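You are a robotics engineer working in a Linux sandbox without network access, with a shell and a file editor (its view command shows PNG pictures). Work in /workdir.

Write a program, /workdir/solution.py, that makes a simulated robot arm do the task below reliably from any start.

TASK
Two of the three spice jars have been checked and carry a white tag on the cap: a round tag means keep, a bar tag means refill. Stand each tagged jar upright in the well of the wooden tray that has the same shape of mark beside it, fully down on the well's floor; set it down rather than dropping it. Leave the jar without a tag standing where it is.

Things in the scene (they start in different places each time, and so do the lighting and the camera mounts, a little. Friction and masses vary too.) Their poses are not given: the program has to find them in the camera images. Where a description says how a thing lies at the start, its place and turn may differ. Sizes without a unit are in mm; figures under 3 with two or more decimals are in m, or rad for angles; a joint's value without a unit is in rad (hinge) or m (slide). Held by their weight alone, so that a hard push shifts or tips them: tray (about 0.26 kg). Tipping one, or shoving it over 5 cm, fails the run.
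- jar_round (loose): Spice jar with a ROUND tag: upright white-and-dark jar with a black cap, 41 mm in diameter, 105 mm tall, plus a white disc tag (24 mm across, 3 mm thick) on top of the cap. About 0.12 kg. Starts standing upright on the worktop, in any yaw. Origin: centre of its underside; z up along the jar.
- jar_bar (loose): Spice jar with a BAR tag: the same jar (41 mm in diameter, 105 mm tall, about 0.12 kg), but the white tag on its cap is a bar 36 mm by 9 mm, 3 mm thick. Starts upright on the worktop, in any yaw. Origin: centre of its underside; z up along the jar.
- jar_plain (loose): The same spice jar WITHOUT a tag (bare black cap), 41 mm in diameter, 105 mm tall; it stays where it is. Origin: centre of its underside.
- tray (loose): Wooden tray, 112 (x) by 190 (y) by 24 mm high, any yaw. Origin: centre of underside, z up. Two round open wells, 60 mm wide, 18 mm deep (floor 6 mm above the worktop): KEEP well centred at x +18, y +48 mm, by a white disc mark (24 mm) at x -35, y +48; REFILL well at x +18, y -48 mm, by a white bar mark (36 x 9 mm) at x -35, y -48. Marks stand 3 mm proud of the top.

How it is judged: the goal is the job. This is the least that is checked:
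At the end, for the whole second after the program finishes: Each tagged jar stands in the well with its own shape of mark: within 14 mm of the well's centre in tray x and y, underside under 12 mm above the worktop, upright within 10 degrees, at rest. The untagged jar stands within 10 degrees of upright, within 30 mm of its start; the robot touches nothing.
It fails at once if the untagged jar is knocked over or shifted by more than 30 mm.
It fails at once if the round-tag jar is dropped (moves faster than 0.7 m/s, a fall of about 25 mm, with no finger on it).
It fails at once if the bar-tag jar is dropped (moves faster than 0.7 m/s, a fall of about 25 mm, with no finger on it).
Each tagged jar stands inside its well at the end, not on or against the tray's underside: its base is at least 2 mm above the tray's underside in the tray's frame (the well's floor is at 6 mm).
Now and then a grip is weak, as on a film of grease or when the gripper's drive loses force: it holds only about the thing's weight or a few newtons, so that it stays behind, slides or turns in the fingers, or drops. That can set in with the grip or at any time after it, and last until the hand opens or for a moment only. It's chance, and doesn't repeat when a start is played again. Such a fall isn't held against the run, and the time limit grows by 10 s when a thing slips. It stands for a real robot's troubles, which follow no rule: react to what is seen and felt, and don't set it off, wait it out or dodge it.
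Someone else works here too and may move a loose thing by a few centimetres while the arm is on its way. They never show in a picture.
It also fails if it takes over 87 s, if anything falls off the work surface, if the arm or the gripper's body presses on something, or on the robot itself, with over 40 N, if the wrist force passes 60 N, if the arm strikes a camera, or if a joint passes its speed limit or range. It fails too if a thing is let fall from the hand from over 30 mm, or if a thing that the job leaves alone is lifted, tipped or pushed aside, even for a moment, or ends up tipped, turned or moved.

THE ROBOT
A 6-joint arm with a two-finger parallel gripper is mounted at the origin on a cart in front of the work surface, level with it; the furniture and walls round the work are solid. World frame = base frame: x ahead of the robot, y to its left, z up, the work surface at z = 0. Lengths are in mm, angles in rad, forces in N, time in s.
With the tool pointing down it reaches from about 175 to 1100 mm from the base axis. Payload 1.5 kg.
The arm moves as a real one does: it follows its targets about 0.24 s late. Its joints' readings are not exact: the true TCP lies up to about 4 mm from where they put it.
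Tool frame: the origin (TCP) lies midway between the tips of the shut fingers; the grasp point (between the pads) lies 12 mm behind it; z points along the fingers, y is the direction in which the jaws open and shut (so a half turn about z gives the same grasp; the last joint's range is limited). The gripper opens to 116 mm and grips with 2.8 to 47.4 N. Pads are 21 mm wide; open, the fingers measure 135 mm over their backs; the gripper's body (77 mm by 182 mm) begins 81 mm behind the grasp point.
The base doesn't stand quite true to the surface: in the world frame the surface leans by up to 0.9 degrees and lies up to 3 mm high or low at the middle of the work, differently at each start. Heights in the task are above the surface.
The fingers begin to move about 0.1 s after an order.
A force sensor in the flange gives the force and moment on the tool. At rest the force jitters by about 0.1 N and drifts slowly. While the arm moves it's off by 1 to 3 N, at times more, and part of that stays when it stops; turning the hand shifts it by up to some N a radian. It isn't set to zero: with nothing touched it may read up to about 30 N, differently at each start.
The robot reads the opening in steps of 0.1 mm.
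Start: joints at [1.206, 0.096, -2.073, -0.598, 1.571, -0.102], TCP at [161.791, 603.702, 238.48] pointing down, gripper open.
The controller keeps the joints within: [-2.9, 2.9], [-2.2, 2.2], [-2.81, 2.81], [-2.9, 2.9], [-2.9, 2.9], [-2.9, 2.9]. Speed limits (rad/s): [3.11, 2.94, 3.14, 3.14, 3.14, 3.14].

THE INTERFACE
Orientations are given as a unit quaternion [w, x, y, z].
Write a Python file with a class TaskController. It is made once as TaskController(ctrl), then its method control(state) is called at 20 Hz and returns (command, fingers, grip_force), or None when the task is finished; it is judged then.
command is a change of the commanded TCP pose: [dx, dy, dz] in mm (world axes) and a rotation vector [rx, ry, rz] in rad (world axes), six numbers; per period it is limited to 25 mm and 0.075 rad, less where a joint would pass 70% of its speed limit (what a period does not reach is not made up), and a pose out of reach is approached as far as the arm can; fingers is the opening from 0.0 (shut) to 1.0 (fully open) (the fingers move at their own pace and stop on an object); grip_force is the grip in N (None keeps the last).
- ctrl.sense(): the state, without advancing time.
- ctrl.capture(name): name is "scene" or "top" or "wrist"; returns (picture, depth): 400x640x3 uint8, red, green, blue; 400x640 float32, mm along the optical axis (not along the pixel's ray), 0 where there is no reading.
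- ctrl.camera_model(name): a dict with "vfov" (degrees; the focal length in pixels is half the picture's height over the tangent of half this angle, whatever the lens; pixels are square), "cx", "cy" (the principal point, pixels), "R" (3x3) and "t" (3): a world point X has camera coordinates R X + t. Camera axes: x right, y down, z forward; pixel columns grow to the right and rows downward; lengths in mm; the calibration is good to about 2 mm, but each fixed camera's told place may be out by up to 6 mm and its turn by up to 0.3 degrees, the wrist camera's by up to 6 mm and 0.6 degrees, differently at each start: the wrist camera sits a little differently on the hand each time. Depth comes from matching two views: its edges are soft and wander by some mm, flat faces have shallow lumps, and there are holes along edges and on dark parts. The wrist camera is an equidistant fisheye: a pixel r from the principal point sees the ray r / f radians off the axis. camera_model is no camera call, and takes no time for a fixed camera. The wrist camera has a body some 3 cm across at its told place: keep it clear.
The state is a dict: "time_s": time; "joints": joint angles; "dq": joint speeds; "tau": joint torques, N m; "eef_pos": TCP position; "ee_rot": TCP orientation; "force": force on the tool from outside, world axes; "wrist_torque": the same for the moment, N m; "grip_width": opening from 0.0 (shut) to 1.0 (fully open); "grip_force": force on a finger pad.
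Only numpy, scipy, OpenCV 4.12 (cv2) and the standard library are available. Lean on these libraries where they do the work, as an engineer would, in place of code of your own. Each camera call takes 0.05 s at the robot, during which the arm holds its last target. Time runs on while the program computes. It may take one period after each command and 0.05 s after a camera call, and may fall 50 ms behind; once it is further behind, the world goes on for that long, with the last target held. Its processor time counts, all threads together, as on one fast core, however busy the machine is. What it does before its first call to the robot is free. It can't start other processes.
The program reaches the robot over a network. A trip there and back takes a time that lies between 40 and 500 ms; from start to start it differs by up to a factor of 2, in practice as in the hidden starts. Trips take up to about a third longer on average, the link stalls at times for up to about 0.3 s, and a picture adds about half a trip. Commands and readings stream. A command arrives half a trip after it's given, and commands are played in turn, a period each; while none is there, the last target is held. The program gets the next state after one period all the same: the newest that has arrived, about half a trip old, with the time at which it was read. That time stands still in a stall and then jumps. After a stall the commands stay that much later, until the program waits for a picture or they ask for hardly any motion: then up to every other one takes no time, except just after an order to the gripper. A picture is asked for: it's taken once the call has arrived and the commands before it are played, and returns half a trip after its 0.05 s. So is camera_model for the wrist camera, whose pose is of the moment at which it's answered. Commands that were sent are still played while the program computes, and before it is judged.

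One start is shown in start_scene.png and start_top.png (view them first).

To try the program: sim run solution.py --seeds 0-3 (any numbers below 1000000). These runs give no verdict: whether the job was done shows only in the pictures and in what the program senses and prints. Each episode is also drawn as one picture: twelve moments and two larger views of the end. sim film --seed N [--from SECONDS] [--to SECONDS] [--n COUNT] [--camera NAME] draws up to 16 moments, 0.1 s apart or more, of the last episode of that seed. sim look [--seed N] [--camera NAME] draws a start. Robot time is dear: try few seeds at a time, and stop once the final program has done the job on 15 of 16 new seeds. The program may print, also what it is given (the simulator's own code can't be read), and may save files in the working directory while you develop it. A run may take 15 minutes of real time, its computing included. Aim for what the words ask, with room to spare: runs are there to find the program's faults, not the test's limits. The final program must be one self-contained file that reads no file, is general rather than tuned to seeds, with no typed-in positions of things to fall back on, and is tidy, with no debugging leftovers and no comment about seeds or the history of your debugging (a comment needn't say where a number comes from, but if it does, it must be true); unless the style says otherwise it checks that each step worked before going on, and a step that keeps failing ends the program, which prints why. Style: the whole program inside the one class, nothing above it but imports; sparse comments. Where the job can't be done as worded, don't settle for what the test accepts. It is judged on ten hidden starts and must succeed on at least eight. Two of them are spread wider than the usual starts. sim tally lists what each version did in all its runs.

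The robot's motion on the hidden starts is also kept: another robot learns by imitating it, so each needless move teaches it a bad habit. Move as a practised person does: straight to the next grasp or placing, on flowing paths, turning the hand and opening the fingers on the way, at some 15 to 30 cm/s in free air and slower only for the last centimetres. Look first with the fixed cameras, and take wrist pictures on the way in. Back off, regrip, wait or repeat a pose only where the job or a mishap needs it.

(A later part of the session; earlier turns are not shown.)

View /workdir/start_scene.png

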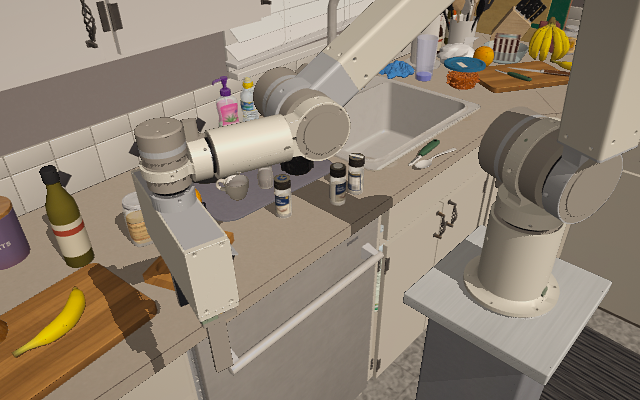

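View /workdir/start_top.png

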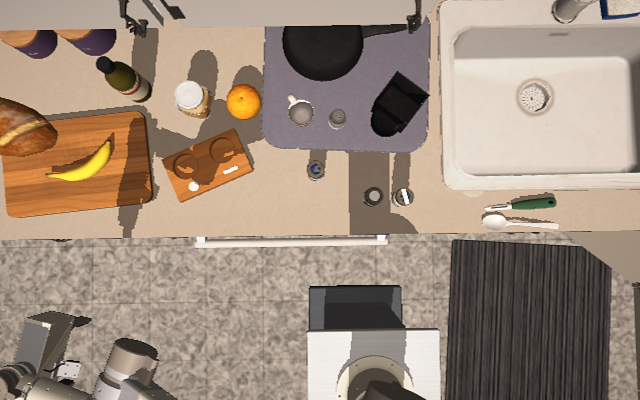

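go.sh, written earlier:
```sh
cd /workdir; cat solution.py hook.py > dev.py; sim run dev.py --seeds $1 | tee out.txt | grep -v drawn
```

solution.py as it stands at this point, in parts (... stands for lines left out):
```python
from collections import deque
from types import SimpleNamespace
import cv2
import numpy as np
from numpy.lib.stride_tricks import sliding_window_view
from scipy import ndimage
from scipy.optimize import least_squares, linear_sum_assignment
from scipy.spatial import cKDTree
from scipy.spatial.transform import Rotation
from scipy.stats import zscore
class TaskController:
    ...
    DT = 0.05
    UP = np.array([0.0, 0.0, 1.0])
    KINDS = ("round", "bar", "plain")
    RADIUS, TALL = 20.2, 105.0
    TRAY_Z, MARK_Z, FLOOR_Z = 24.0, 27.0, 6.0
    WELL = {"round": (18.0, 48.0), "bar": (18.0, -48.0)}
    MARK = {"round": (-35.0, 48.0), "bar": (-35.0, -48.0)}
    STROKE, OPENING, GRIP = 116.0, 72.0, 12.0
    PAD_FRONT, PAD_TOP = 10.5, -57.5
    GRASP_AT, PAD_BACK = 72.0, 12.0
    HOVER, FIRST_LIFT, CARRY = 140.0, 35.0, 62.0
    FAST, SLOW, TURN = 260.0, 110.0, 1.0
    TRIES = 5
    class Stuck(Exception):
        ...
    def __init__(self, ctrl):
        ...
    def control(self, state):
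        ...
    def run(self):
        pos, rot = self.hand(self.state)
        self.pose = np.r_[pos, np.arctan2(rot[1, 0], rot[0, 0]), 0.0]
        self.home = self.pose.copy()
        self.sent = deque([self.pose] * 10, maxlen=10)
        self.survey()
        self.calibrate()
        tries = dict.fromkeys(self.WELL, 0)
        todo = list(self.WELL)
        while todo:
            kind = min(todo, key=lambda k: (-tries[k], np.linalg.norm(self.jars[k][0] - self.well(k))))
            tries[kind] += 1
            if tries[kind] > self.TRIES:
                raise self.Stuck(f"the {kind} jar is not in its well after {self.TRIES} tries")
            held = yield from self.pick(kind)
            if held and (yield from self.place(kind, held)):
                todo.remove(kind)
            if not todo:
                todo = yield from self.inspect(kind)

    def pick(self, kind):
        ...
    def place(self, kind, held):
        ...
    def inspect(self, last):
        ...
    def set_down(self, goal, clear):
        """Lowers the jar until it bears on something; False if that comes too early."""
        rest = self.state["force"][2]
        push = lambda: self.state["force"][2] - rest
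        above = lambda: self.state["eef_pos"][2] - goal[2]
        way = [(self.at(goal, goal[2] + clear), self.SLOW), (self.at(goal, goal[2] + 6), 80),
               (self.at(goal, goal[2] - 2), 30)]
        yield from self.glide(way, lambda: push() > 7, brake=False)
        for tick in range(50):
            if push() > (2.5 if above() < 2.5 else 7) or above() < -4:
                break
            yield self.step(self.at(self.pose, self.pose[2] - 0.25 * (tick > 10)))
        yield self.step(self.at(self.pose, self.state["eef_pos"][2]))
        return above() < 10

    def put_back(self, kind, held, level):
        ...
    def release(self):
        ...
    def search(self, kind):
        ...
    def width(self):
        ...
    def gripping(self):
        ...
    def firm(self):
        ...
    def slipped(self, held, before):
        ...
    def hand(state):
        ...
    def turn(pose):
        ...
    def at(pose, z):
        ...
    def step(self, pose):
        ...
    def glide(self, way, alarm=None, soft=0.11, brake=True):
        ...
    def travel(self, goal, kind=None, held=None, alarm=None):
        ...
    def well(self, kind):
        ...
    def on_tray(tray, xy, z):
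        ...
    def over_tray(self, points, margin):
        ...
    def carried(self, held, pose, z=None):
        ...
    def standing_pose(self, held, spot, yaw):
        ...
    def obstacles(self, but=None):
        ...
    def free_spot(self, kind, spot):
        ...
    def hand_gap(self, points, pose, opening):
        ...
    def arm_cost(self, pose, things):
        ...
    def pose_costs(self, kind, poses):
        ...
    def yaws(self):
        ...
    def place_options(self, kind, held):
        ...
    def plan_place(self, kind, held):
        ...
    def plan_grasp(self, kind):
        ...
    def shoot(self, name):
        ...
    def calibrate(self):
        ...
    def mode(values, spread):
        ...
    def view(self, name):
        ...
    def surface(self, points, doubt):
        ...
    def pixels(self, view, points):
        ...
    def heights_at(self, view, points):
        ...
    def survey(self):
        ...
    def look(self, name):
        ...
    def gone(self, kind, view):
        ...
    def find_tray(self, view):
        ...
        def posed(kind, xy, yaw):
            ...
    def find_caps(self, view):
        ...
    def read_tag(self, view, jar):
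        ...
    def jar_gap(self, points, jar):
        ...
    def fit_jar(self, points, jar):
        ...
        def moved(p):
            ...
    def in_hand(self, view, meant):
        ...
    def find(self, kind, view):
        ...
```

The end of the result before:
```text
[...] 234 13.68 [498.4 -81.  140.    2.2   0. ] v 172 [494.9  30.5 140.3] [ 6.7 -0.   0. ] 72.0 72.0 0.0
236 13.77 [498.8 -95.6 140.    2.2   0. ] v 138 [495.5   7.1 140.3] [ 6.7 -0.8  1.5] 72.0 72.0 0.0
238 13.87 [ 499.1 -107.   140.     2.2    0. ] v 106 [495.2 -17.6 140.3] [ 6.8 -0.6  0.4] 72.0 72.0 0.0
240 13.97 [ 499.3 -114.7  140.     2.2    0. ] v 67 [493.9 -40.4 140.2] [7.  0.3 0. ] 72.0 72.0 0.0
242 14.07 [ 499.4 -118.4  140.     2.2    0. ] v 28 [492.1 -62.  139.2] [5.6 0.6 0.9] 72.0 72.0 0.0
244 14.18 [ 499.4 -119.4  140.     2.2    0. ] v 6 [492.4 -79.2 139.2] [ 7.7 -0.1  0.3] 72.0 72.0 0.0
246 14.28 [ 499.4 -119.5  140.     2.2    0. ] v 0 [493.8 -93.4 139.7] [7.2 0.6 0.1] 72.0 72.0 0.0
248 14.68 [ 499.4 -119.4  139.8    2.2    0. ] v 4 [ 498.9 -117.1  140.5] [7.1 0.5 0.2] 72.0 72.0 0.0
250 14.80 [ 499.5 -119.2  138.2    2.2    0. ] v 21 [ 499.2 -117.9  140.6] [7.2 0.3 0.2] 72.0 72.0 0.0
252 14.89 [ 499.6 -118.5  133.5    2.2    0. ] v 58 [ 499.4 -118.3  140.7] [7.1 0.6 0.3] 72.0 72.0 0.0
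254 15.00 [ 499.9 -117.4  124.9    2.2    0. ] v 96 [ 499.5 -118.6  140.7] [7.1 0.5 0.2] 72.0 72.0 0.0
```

```bash
cd /workdir; python3 - <<'E'
s=open('solution.py').read()
def R(a,b):
    global s
    assert s.count(a)==1,a
    s=s.replace(a,b)
R("self.jars[k][0] - self.well(k))))","self.jars[k][0] - self.tray[:3])))")
R("(self.at(goal, goal[2] - 2), 30)]","(self.at(goal, goal[2] - 0.5), 30)]")
open('solution.py','w').write(s)
E
bash go.sh 4-13
```

View /workdir/pics/film_8_3.png

```text
seed 4: ran (26.76 s, 0.28 s of it while the program computed)
  peaks (forces smoothed over 0.04 s; joint_speed as a share of its limit): {'wrist_N': 6.52, 'joint_speed': 0.2}
  printed:
    final {'round': array([0.19, 0.3 , 1.13]), 'bar': array([-0.45,  1.6 ,  0.87])}
    Both tagged jars stand in their wells.
    log 1254_4850
seed 5: ran (25.53 s, 0.31 s of it while the program computed)
  peaks (forces smoothed over 0.04 s; joint_speed as a share of its limit): {'wrist_N': 11.88, 'joint_speed': 0.23}
  printed:
    final {'round': array([ 2.03, -0.25,  1.99]), 'bar': array([ 0.03, -2.11,  0.66])}
    Both tagged jars stand in their wells.
    log 1252_4705
seed 6: ran (29.8 s, 0.36 s of it while the program computed)
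  peaks (forces smoothed over 0.04 s; joint_speed as a share of its limit): {'wrist_N': 9.53, 'joint_speed': 0.31}
  printed:
    The bar jar slipped on lifting.
    final {'round': array([ 2.1 , -1.89,  0.29]), 'bar': array([ 1.58, -1.17,  2.2 ])}
    Both tagged jars stand in their wells.
    log 975_4659
seed 7: ran (30.44 s, 0.47 s of it while the program computed)
  peaks (forces smoothed over 0.04 s; joint_speed as a share of its limit): {'wrist_N': 7.15, 'joint_speed': 0.18}
  printed:
    The round jar slipped on lifting.
    final {'round': array([-1.81, -2.07,  1.73]), 'bar': array([-0.14, -2.29,  0.36])}
    Both tagged jars stand in their wells.
    log 1022_4590
seed 8: ran (28.95 s, 0.46 s of it while the program computed)
  peaks (forces smoothed over 0.04 s; joint_speed as a share of its limit): {'wrist_N': 6.95, 'joint_speed': 0.2}; upsets: ['jar_round was moved 16 mm at 4.4 s']
  printed:
    final {'round': array([-0.44,  1.98,  1.22]), 'bar': array([0.69, 2.32, 0.04])}
    Both tagged jars stand in their wells.
    log 1215_4735
seed 9: ran (28.47 s, 0.3 s of it while the program computed)
  peaks (forces smoothed over 0.04 s; joint_speed as a share of its limit): {'wrist_N': 9.2, 'joint_speed': 0.21}; upsets: ['jar_round was moved 22 mm at 4.2 s']
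  printed:
    final {'round': array([1.38, 3.67, 1.25]), 'bar': array([2.05, 1.85, 0.23])}
    Both tagged jars stand in their wells.
    log 1301_4763
seed 10: ran (27.29 s, 0.37 s of it while the program computed)
  peaks (forces smoothed over 0.04 s; joint_speed as a share of its limit): {'wrist_N': 11.02, 'joint_speed': 0.18}
  printed:
    final {'round': array([ 1.75, -0.73,  0.62]), 'bar': array([ 0.25, -0.48,  1.59])}
    Both tagged jars stand in their wells.
    log 1117_4631
seed 11: ran (31.46 s, 0.23 s of it while the program computed)
  peaks (forces smoothed over 0.04 s; joint_speed as a share of its limit): {'wrist_N': 12.11, 'joint_speed': 0.2}
  printed:
    The bar jar slipped on lifting.
    final {'round': array([2.26, 0.35, 2.01]), 'bar': array([-1.25,  1.45, -0.09])}
    Both tagged jars stand in their wells.
    log 1159_4857
seed 12: ran (40.15 s, 0.17 s of it while the program computed)
  peaks (forces smoothed over 0.04 s; joint_speed as a share of its limit): {'wrist_N': 9.62, 'joint_speed': 0.18}
  printed:
    The bar jar slipped on lifting.
    The bar jar slipped on lifting.
    final {'round': array([2.02, 0.35, 1.01]), 'bar': array([-1.77, -0.28, -0.33])}
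    Both tagged jars stand in their wells.
    log 1016_4748
seed 13: ran (27.43 s, 0.12 s of it while the program computed)
  peaks (forces smoothed over 0.04 s; joint_speed as a share of its limit): {'wrist_N': 6.38, 'joint_speed': 0.28}; upsets: ['jar_round was moved 32 mm at 3.3 s']
  printed:
    final {'round': array([ 0.15, -0.69,  0.79]), 'bar': array([ 1.74, -5.6 ,  0.39])}
    Both tagged jars stand in their wells.
    log 1354_4578
10 run
```

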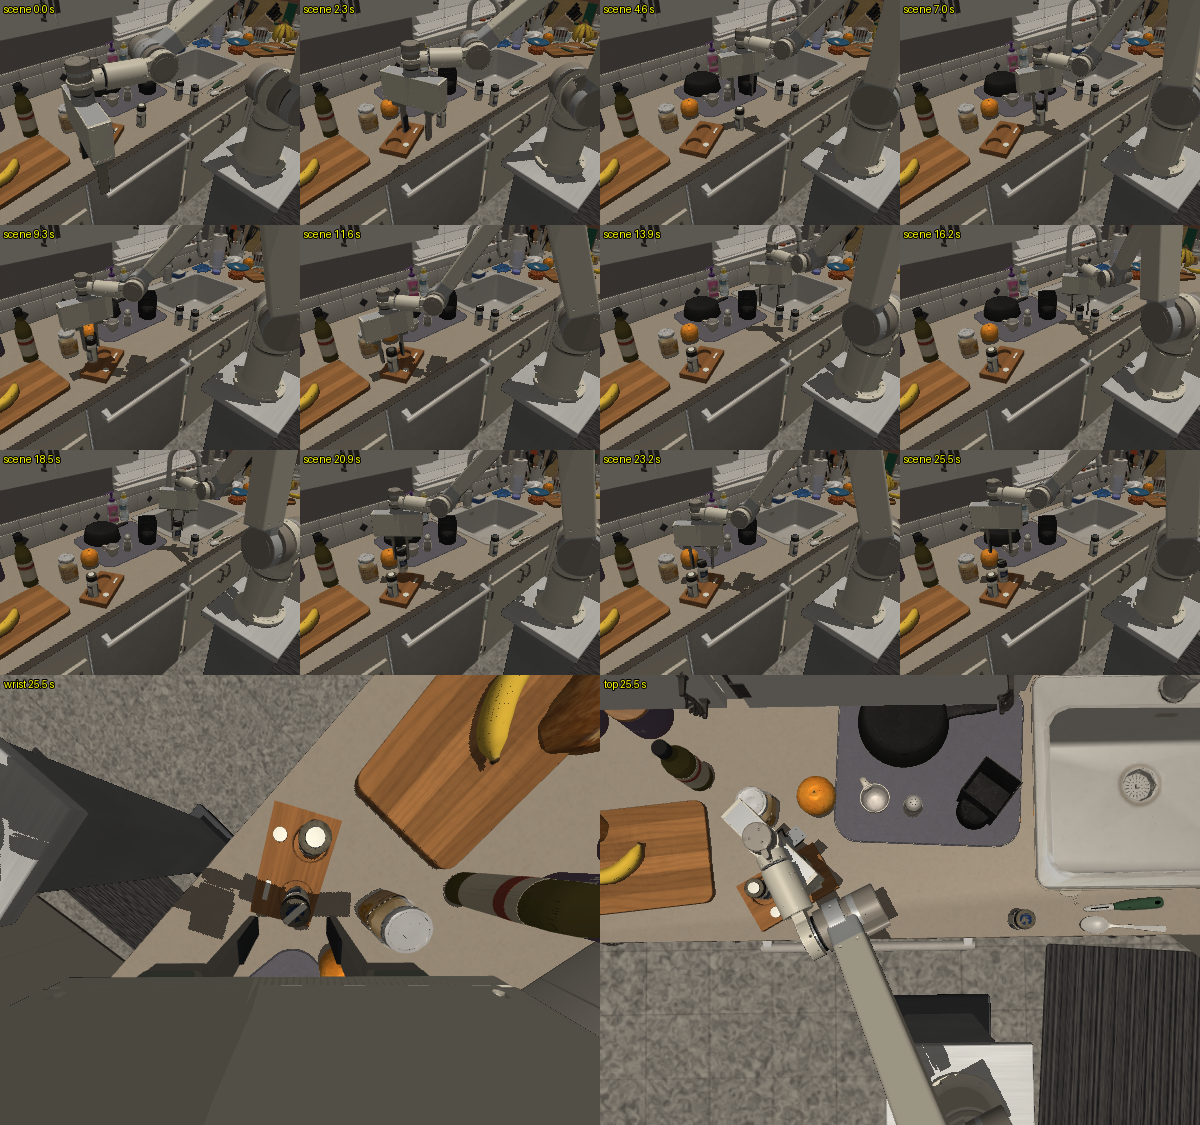

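```bash
cd /workdir; for k in 975_4659 1022_4590 1159_4857 1016_4748 1215_4735 1301_4763 1354_4578; do echo $k; sed 's/array//g;s/np.float64//g' data/r$k.txt; done
```

```text
975_4659
0.54 eye [  71.78    5.99 -175.03] tray [539.34 349.91   0.    -0.79] {'plain': ([ 530.28, -128.19,   -3.12]), 'round': ([488.84, -49.78,   0.07]), 'bar': ([432.94, 185.02,   0.63])}
3.87 look 2 wrist [432.94 185.02 140.63   1.31   0.  ] tray [-2.77  0.73  3.91  0.  ] {'bar': (([-1.99,  4.46,  4.17]), (0.0))}
6.63 look 3 wrist [430.95 189.48  99.8    1.31   0.  ] tray None {'bar': (([-2.43, -0.01, -0.01]), (0.0))}
6.63 held (([ 0.41, -0.59, 84.42]), ([-0.,  0., -1.])) w 40.1 f 11.8
7.68 down True [1.87 0.96 2.07] 3.2 N
9.14 look 4 wrist [430.63 189.71 147.28   1.31   0.  ] tray [ 3.55 -0.53 -0.35  0.  ] {'bar': (([ 3.7 , -0.68, -2.75]), (0.0))}
11.96 look 5 wrist [434.19 189.35  99.53   1.31   0.  ] tray None {'bar': (([-1.95, -1.4 , 24.4 ]), (0.0))}
11.96 held (([-0.83, -1.91, 59.89]), ([-0.  ,  0.02, -1.  ])) w 40.5 f 12.0
13.72 look 6 wrist [520.79 303.82 125.44   1.31   0.  ] tray [-2.11  0.25  0.01  0.  ] {}
13.72 held (([-0.7 , -1.06, 59.93]), ([-0.01,  0.01, -1.  ])) w 40.5 f 12.0
15.22 down True [1.15 0.89 2.6 ] 9.8 N
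18.39 look 7 wrist [488.84 -49.78 140.07   1.91   0.  ] tray None {'round': (([-3.94,  3.1 ,  4.24]), (0.0))}
21.32 look 8 wrist [484.9  -46.68  99.32   1.91   0.  ] tray None {'round': (([-1.74,  0.36, 24.23]), (0.0))}
21.32 held (([ 0.71, -0.72, 60.48]), ([-0.01,  0.01, -1.  ])) w 40.5 f 12.0
24.27 look 9 wrist [585.65 371.01 126.05   1.91   0.  ] tray [ 1.54 -1.36  2.16 -0.  ] {'bar': (([ 2.78, -1.49,  2.87]), (0.0))}
24.27 held (([ 0.73, -0.87, 60.55]), ([-0.01,  0.01, -1.  ])) w 40.5 f 12.0
26.48 down True [0.49 0.58 0.58] 3.8 N
28.33 look 10 wrist [587.34 369.66 155.     1.91   0.  ] tray [-0.27  1.   -1.5  -0.  ] {'round': (([ 1.85, -0.94, -1.21]), (0.0))}
1022_4590
0.62 eye [  71.68    9.47 -178.04] tray [524.29 385.51   0.    -1.72] {'plain': ([844.05, 791.13,  -1.83]), 'round': ([449.89, 207.36,  -0.58]), 'bar': ([436.74, -43.62,  -2.58])}
3.84 look 2 wrist [449.89 207.36 140.     1.31   0.  ] tray None {'round': (([-1.55, -0.91,  7.51]), (0.0))}
6.57 look 3 wrist [448.35 206.45 101.94   1.31   0.  ] tray None {'round': (([-2.25, -1.36, -2.22]), (0.0))}
6.57 held (([ 0.62,  0.96, 86.94]), ([-0.02, -0.01, -1.  ])) w 39.9 f 12.0
7.62 down True [1.46 0.82 1.92] 2.5 N
9.17 look 4 wrist [448.57 205.88 149.52   1.31   0.  ] tray None {'round': (([ 1.61, -0.8 , -5.01]), (0.0))}
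12.22 look 5 wrist [451.04 206.    99.51   1.31   0.  ] tray None {'round': (([-1.9 , -0.77, 25.23]), (0.0))}
12.22 held (([ 0.53,  0.81, 59.81]), ([-0.01, -0.01, -1.  ])) w 40.5 f 12.0
14.11 look 6 wrist [568.12 360.19 121.81   1.31   0.  ] tray [-3.18 -5.28  6.   -0.  ] {}
14.11 held (([ 0.24,  0.82, 59.8 ]), ([-0.01, -0.01, -1.  ])) w 40.5 f 12.0
15.66 down True [0.83 0.9  2.05] 4.3 N
19.10 look 7 wrist [436.74 -43.62 140.     1.31   0.  ] tray None {'bar': (([-1.09, -0.72,  3.81]), (0.0))}
22.01 look 8 wrist [435.65 -44.34  96.24   1.31   0.  ] tray None {'bar': (([-2.72,  0.75, 23.57]), (0.0))}
22.01 held (([ 1.23,  0.47, 60.83]), ([-0.02, -0.01, -1.  ])) w 40.5 f 12.0
24.95 look 9 wrist [470.17 368.64 128.83   1.31   0.  ] tray [1.5  0.82 1.37 0.  ] {'round': (([-0.73, -1.51,  2.59]), (0.0))}
24.95 held (([ 1.39,  0.69, 60.9 ]), ([-0.02, -0.01, -1.  ])) w 40.5 f 12.0
27.09 down True [0.45 0.65 0.68] 3.3 N
28.99 look 10 wrist [471.42 369.33 155.     1.31   0.  ] tray [ 0.    0.6  -1.25  0.  ] {'bar': (([-0.12, -1.79, -0.88]), (0.0)), 'round': (([ 0.49,  0.97, -0.73]), (0.0))}
1159_4857
0.75 eye [  76.2     5.95 -182.09] tray [456.65 256.13   0.    -2.96] {'plain': ([645.74, 835.73, -10.62]), 'bar': ([464.34, -52.05,   1.1 ]), 'round': ([454.39,  23.78,   1.45])}
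4.67 look 2 wrist [454.39  23.78 141.45   1.31   0.  ] tray None {'plain': (([-116.26, -748.85,   10.84]), (0.0)), 'round': (([ 8.97,  0.94, -0.76]), (0.0)), 'bar': (([10.07, -1.3 ,  0.37]), (0.0))}
7.73 look 3 wrist [463.37  24.73  95.68   1.31   0.  ] tray None {'plain': (([-0.29,  0.25, -0.13]), (0.0)), 'round': (([-2.14,  0.38, 24.41]), (0.0))}
7.73 held (([ 0.45,  1.02, 61.06]), ([-0.01, -0.01, -1.  ])) w 40.5 f 12.0
9.78 look 4 wrist [446.52 205.5  123.06   1.31   0.  ] tray [ 8.75 -0.95 -3.08 -0.01] {}
9.78 held (([ 0.13,  0.84, 61.05]), ([-0.  , -0.01, -1.  ])) w 40.5 f 12.0
11.47 down True [3.27 1.42 3.46] 11.7 N
14.48 look 5 wrist [474.4  -53.35 141.47   0.41   0.  ] tray [ 2.07 -0.18 -2.75 -0.  ] {'plain': (([ 0.52,  0.43, -1.86]), (0.0)), 'round': (([ 3.72,  2.18, -0.19]), (0.0)), 'bar': (([-0.67, -0.48, -1.01]), (0.0))}
17.49 look 6 wrist [473.73 -53.83  95.46   0.41   0.  ] tray [-1.45  1.43 -0.36  0.  ] {'plain': (([-0.41,  0.29, -0.29]), (0.0)), 'round': (([-0.41,  0.62, -0.58]), (0.0)), 'bar': (([-2.31,  1.13, -0.13]), (0.0))}
17.49 held (([ 1.78,  0.84, 85.5 ]), ([-0.02, -0.01, -1.  ])) w 40.0 f 12.0
18.63 down True [1.68 0.05 1.82] 2.6 N
20.34 look 7 wrist [474.37 -53.9  142.8    0.41   0.  ] tray [ 1.64 -1.08  0.1   0.  ] {'plain': (([ 0.91, -1.11,  0.31]), (0.0)), 'round': (([ 1.2 , -0.56, -0.19]), (0.0)), 'bar': (([-1.27, -0.68, -2.29]), (0.0))}
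23.34 look 8 wrist [474.43 -54.58  95.52   0.41   0.  ] tray [-1.34  0.58 -0.13 -0.  ] {'plain': (([-0.85,  1.25, -0.34]), (0.0)), 'round': (([-0.8 ,  0.63,  0.31]), (0.0)), 'bar': (([-3.38,  0.6 , 24.56]), (0.0))}
23.34 held (([-0.29,  0.76, 60.93]), ([-0.01, -0.01, -1.  ])) w 40.5 f 12.0
26.19 look 9 wrist [440.03 300.78 116.72   0.41   0.  ] tray [-1.48 -1.05  4.14 -0.  ] {'plain': (([-1.31, -2.98,  3.72]), (0.0)), 'round': (([-2.28, -3.07,  3.79]), (0.0))}
26.19 held (([-0.37,  1.58, 60.9 ]), ([-0.01, -0.02, -1.  ])) w 40.5 f 12.0
27.84 down True [0.79 0.78 1.63] 5.7 N
30.00 look 10 wrist [438.32 300.53 155.     0.41   0.  ] tray [ 0.28 -0.42 -0.09 -0.  ] {'plain': (([ 0.41, -0.44, -0.05]), (0.0)), 'round': (([ 0.58, -0.19, -0.23]), (0.0)), 'bar': (([-0.94,  1.04, -0.18]), (0.0))}
1016_4748
0.56 eye [  69.32    8.2  -175.05] tray [561.85 400.38   0.    -2.01] {'plain': ([521.92,  24.89,  -0.58]), 'bar': ([480.95, 129.91,   0.21]), 'round': ([471.36, -48.86,   2.05])}
3.99 look 2 wrist [480.95 129.91 140.21   1.31   0.  ] tray None {'bar': (([ 0.02, -2.16,  4.12]), (0.0))}
6.83 look 3 wrist [480.97 127.75  99.33   1.31   0.  ] tray None {'bar': (([-3.06, -0.47, -1.44]), (0.0))}
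6.83 held (([-0.11,  0.12, 85.83]), ([-0.01, -0.  , -1.  ])) w 40.2 f 7.7
9.53 down True [ 0.18  0.4  -4.46] 2.1 N
11.07 look 4 wrist [480.65 127.19 140.3    1.31   0.  ] tray None {'bar': (([-0.24,  0.13,  2.74]), (0.0))}
13.93 look 5 wrist [480.81 127.75  98.04   1.31   0.  ] tray None {'bar': (([-2.48, -0.01,  0.07]), (0.0))}
13.93 held (([ 0.72,  0.49, 84.7 ]), ([-0.01, -0.01, -1.  ])) w 40.5 f 2.2
16.62 down True [ 0.16  0.54 -4.45] 0.3 N
18.15 look 6 wrist [480.94 128.09 140.     1.31   0.  ] tray None {'bar': (([-0.36, -0.69,  3.96]), (0.0))}
21.01 look 7 wrist [481.12 127.63  97.92   1.31   0.  ] tray None {'bar': (([-2.94, -0.18, 24.71]), (0.0))}
21.01 held (([-0.39,  0.32, 59.99]), ([-0.01, -0.01, -1.  ])) w 40.5 f 12.0
23.24 look 8 wrist [510.56 405.2  121.99   1.31   0.  ] tray [-2.25 -6.35  3.38 -0.  ] {}
23.24 held (([-0.32,  0.77, 60.07]), ([-0.01, -0.01, -1.  ])) w 40.5 f 12.0
25.64 down True [0.61 0.74 0.06] 5.5 N
29.21 look 9 wrist [471.36 -48.86 142.05   1.31   0.  ] tray None {'round': (([ 0.59, -3.22,  3.77]), (0.0)), 'plain': (([ 2.63, -2.65,  5.51]), (0.0))}
32.06 look 10 wrist [471.94 -52.08 100.82   1.31   0.  ] tray None {'round': (([-2.47, -0.49, 23.84]), (0.0)), 'plain': (([ 1.04, -0.32, -0.58]), (0.0))}
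32.06 held (([-0.94, -1.89, 61.15]), ([-0.01,  0.02, -1.  ])) w 40.6 f 12.0
35.18 look 11 wrist [597.13 357.43 126.53   1.31   0.  ] tray [ 1.67  1.51  0.2  -0.  ] {'bar': (([-0.23,  1.64, -0.03]), (0.0))}
35.18 held (([-1.28, -0.77, 61.2 ]), ([-0.  ,  0.01, -1.  ])) w 40.6 f 12.0
36.78 down True [0.93 0.82 2.  ] 5.2 N
38.73 look 12 wrist [597.79 359.55 155.     1.31   0.  ] tray [-0.97 -0.43 -0.93  0.  ] {'round': (([ 1.08, -0.05,  0.08]), (0.0)), 'bar': (([-0.84, -0.85, -1.02]), (0.0))}
1215_4735
0.78 eye [  72.8     9.84 -178.14] tray [527.07 425.64   0.    -4.47] {'plain': ([ 482.69, -130.75,   -2.92]), 'bar': ([484.67,  49.29,  -3.47]), 'round': ([469.16, -24.03,   1.42])}
5.01 look 2 wrist [484.67  49.29 140.    -1.09   0.  ] tray None {'plain': (([-1.17,  0.63,  6.23]), (0.0)), 'bar': (([-0.32, -1.45,  6.4 ]), (0.0)), 'round': (([ 6.31, 14.29,  2.11]), (0.0))}
8.32 look 3 wrist [484.34  47.85  97.93  -1.39   0.  ] tray None {'bar': (([-1.31,  0.17, 24.41]), (0.0)), 'round': (([ 3.52,  0.61, -0.18]), (0.0))}
8.32 held (([ 1.81,  0.65, 61.7 ]), ([-0.01, -0.  , -1.  ])) w 40.5 f 12.0
11.34 look 4 wrist [569.79 456.36 123.7   -1.39   0.  ] tray [-0.59  0.63  2.02 -0.  ] {}
11.34 held (([ 1.75,  0.29, 61.73]), ([-0.01, -0.  , -1.  ])) w 40.5 f 12.0
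13.19 down True [0.59 0.74 1.23] 3.0 N
17.13 look 5 wrist [478.98  -9.14 143.35  -1.39   0.  ] tray None {'plain': (([ 1.45, -0.22, -0.8 ]), (0.0)), 'round': (([-2.89, -0.78, -0.45]), (0.0))}
20.32 look 6 wrist [476.09  -9.92  97.91  -1.39   0.  ] tray None {'plain': (([ 1.9 , -0.23,  0.35]), (0.0)), 'round': (([-1.32,  0.24, 24.45]), (0.0))}
20.32 held (([ 1.19, -0.6 , 61.18]), ([-0.01,  0.  , -1.  ])) w 40.5 f 12.0
23.48 look 7 wrist [474.81 433.74 125.2   -1.39   0.  ] tray [-0.24 -1.19  0.18 -0.  ] {'bar': (([0.2 , 0.68, 0.34]), (0.0))}
23.48 held (([ 1.14, -0.63, 61.05]), ([-0.01,  0.01, -1.  ])) w 40.5 f 12.0
25.18 down True [0.16 1.36 1.69] 4.2 N
27.48 look 8 wrist [474.56 432.5  155.    -1.39   0.  ] tray [-0.33  0.05 -0.9   0.  ] {'bar': (([-0.1 ,  0.54, -1.02]), (0.0)), 'round': (([-0.77,  1.98,  0.31]), (0.0))}
1301_4763
0.62 eye [  71.29    5.36 -177.94] tray [511.35 386.1    0.    -4.54] {'round': ([ 531.86, -116.76,   -0.64]), 'bar': ([460.16, -66.74,  -1.41]), 'plain': ([438.56, 133.23,   1.15])}
4.78 look 2 wrist [460.16 -66.74 140.    -1.09   0.  ] tray None {'bar': (([-5.36, -1.61,  4.44]), (0.0)), 'round': (([-22.06, -13.06,   4.63]), (0.0))}
7.64 look 3 wrist [454.8  -68.35  98.03  -1.09   0.  ] tray None {'bar': (([-1.55,  0.89, 23.59]), (0.0)), 'round': (([ 0.12,  0.24, -0.82]), (0.0))}
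7.64 held (([ 1.93,  1.03, 61.2 ]), ([-0.02, -0.01, -1.  ])) w 40.5 f 12.0
10.82 look 4 wrist [555.68 414.06 123.2   -1.09   0.  ] tray [-7.48 -5.27  0.47  0.  ] {'plain': (([-5.14, -2.43,  3.06]), (0.0))}
10.82 held (([ 2.07,  1.26, 61.36]), ([-0.02, -0.01, -1.  ])) w 40.5 f 12.0
13.13 down True [0.4  0.83 0.43] 4.5 N
17.11 look 5 wrist [ 509.92 -129.58  143.17   -1.09    0.  ] tray None {'round': (([-1.12,  0.47,  0.2 ]), (0.0))}
19.98 look 6 wrist [ 508.8  -129.1    98.37   -1.09    0.  ] tray None {'round': (([-1.75,  1.44, 23.51]), (0.0))}
19.98 held (([ 1.75,  1.98, 61.14]), ([-0.02, -0.02, -1.  ])) w 40.5 f 12.0
23.36 look 7 wrist [454.46 392.89 123.61  -1.09   0.  ] tray [-0.18  1.44 -0.38 -0.  ] {'bar': (([ 1.28,  3.36, -0.36]), (0.0))}
23.36 held (([ 1.65,  1.74, 61.05]), ([-0.02, -0.02, -1.  ])) w 40.5 f 12.0
24.97 down True [0.78 0.85 1.9 ] 5.3 N
27.01 look 8 wrist [454.12 394.18 155.    -1.09   0.  ] tray [-0.14 -1.24 -1.06  0.  ] {'bar': (([ 0.44, -1.31, -0.86]), (0.0)), 'round': (([1.23, 2.37, 0.19]), (0.0))}
1354_4578
0.54 eye [  71.48    4.78 -176.92] tray [526.41 389.3    0.    -1.5 ] {'bar': ([521.05, -44.55,   0.05]), 'plain': ([456.78,  77.68,  -0.36]), 'round': ([446.88, -17.95,   2.64])}
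4.54 look 2 wrist [446.88 -17.95 142.64   1.91   0.  ] tray None {'plain': (([-1.39, -1.62,  2.92]), (0.0)), 'round': (([-18.  , -29.13,  -0.1 ]), (0.0))}
7.75 look 3 wrist [428.88 -47.08  97.54   1.91   0.  ] tray None {'plain': (([ 0.54, -0.96, -0.45]), (0.0)), 'round': (([-2.32,  0.36, 22.73]), (0.0)), 'bar': (([-3.72, -6.2 ,  1.2 ]), (0.0))}
7.75 held (([ 1.18,  1.67, 60.71]), ([-0.02, -0.02, -1.  ])) w 40.5 f 12.0
10.97 look 4 wrist [574.35 372.95 122.71   1.91   0.  ] tray [-4.78 -3.33  3.12  0.  ] {}
10.97 held (([ 1.16,  1.49, 60.98]), ([-0.02, -0.01, -1.  ])) w 40.5 f 12.0
12.57 down True [0.43 1.3  1.77] 4.7 N
16.04 look 5 wrist [517.32 -50.76 141.25   1.91   0.  ] tray None {'plain': (([-1.28,  2.09,  0.75]), (0.0)), 'bar': (([-0.33,  1.63,  0.85]), (0.0))}
18.92 look 6 wrist [517.   -49.12  97.1    1.91   0.  ] tray None {'plain': (([ 0.13, -1.28, -0.91]), (0.0)), 'bar': (([-2.34,  0.57, 19.55]), (0.0))}
18.92 held (([ 2.1 ,  0.95, 65.27]), ([-0.02, -0.01, -1.  ])) w 40.5 f 12.0
22.06 look 7 wrist [474.79 362.41 130.39   1.91   0.  ] tray [ 1.22 -3.59  1.08 -0.  ] {'round': (([ 1.23, -4.34,  1.59]), (0.0))}
22.06 held (([ 1.99,  1.31, 65.53]), ([-0.02, -0.01, -1.  ])) w 40.5 f 12.0
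24.06 down True [0.44 0.6  0.77] 3.0 N
25.98 look 8 wrist [475.61 358.84 155.     1.91   0.  ] tray [-0.95  3.87 -1.48  0.  ] {'round': (([-0.82,  3.9 , -1.21]), (0.0)), 'bar': (([ 0.78, -1.73, -1.1 ]), (0.0))}
```

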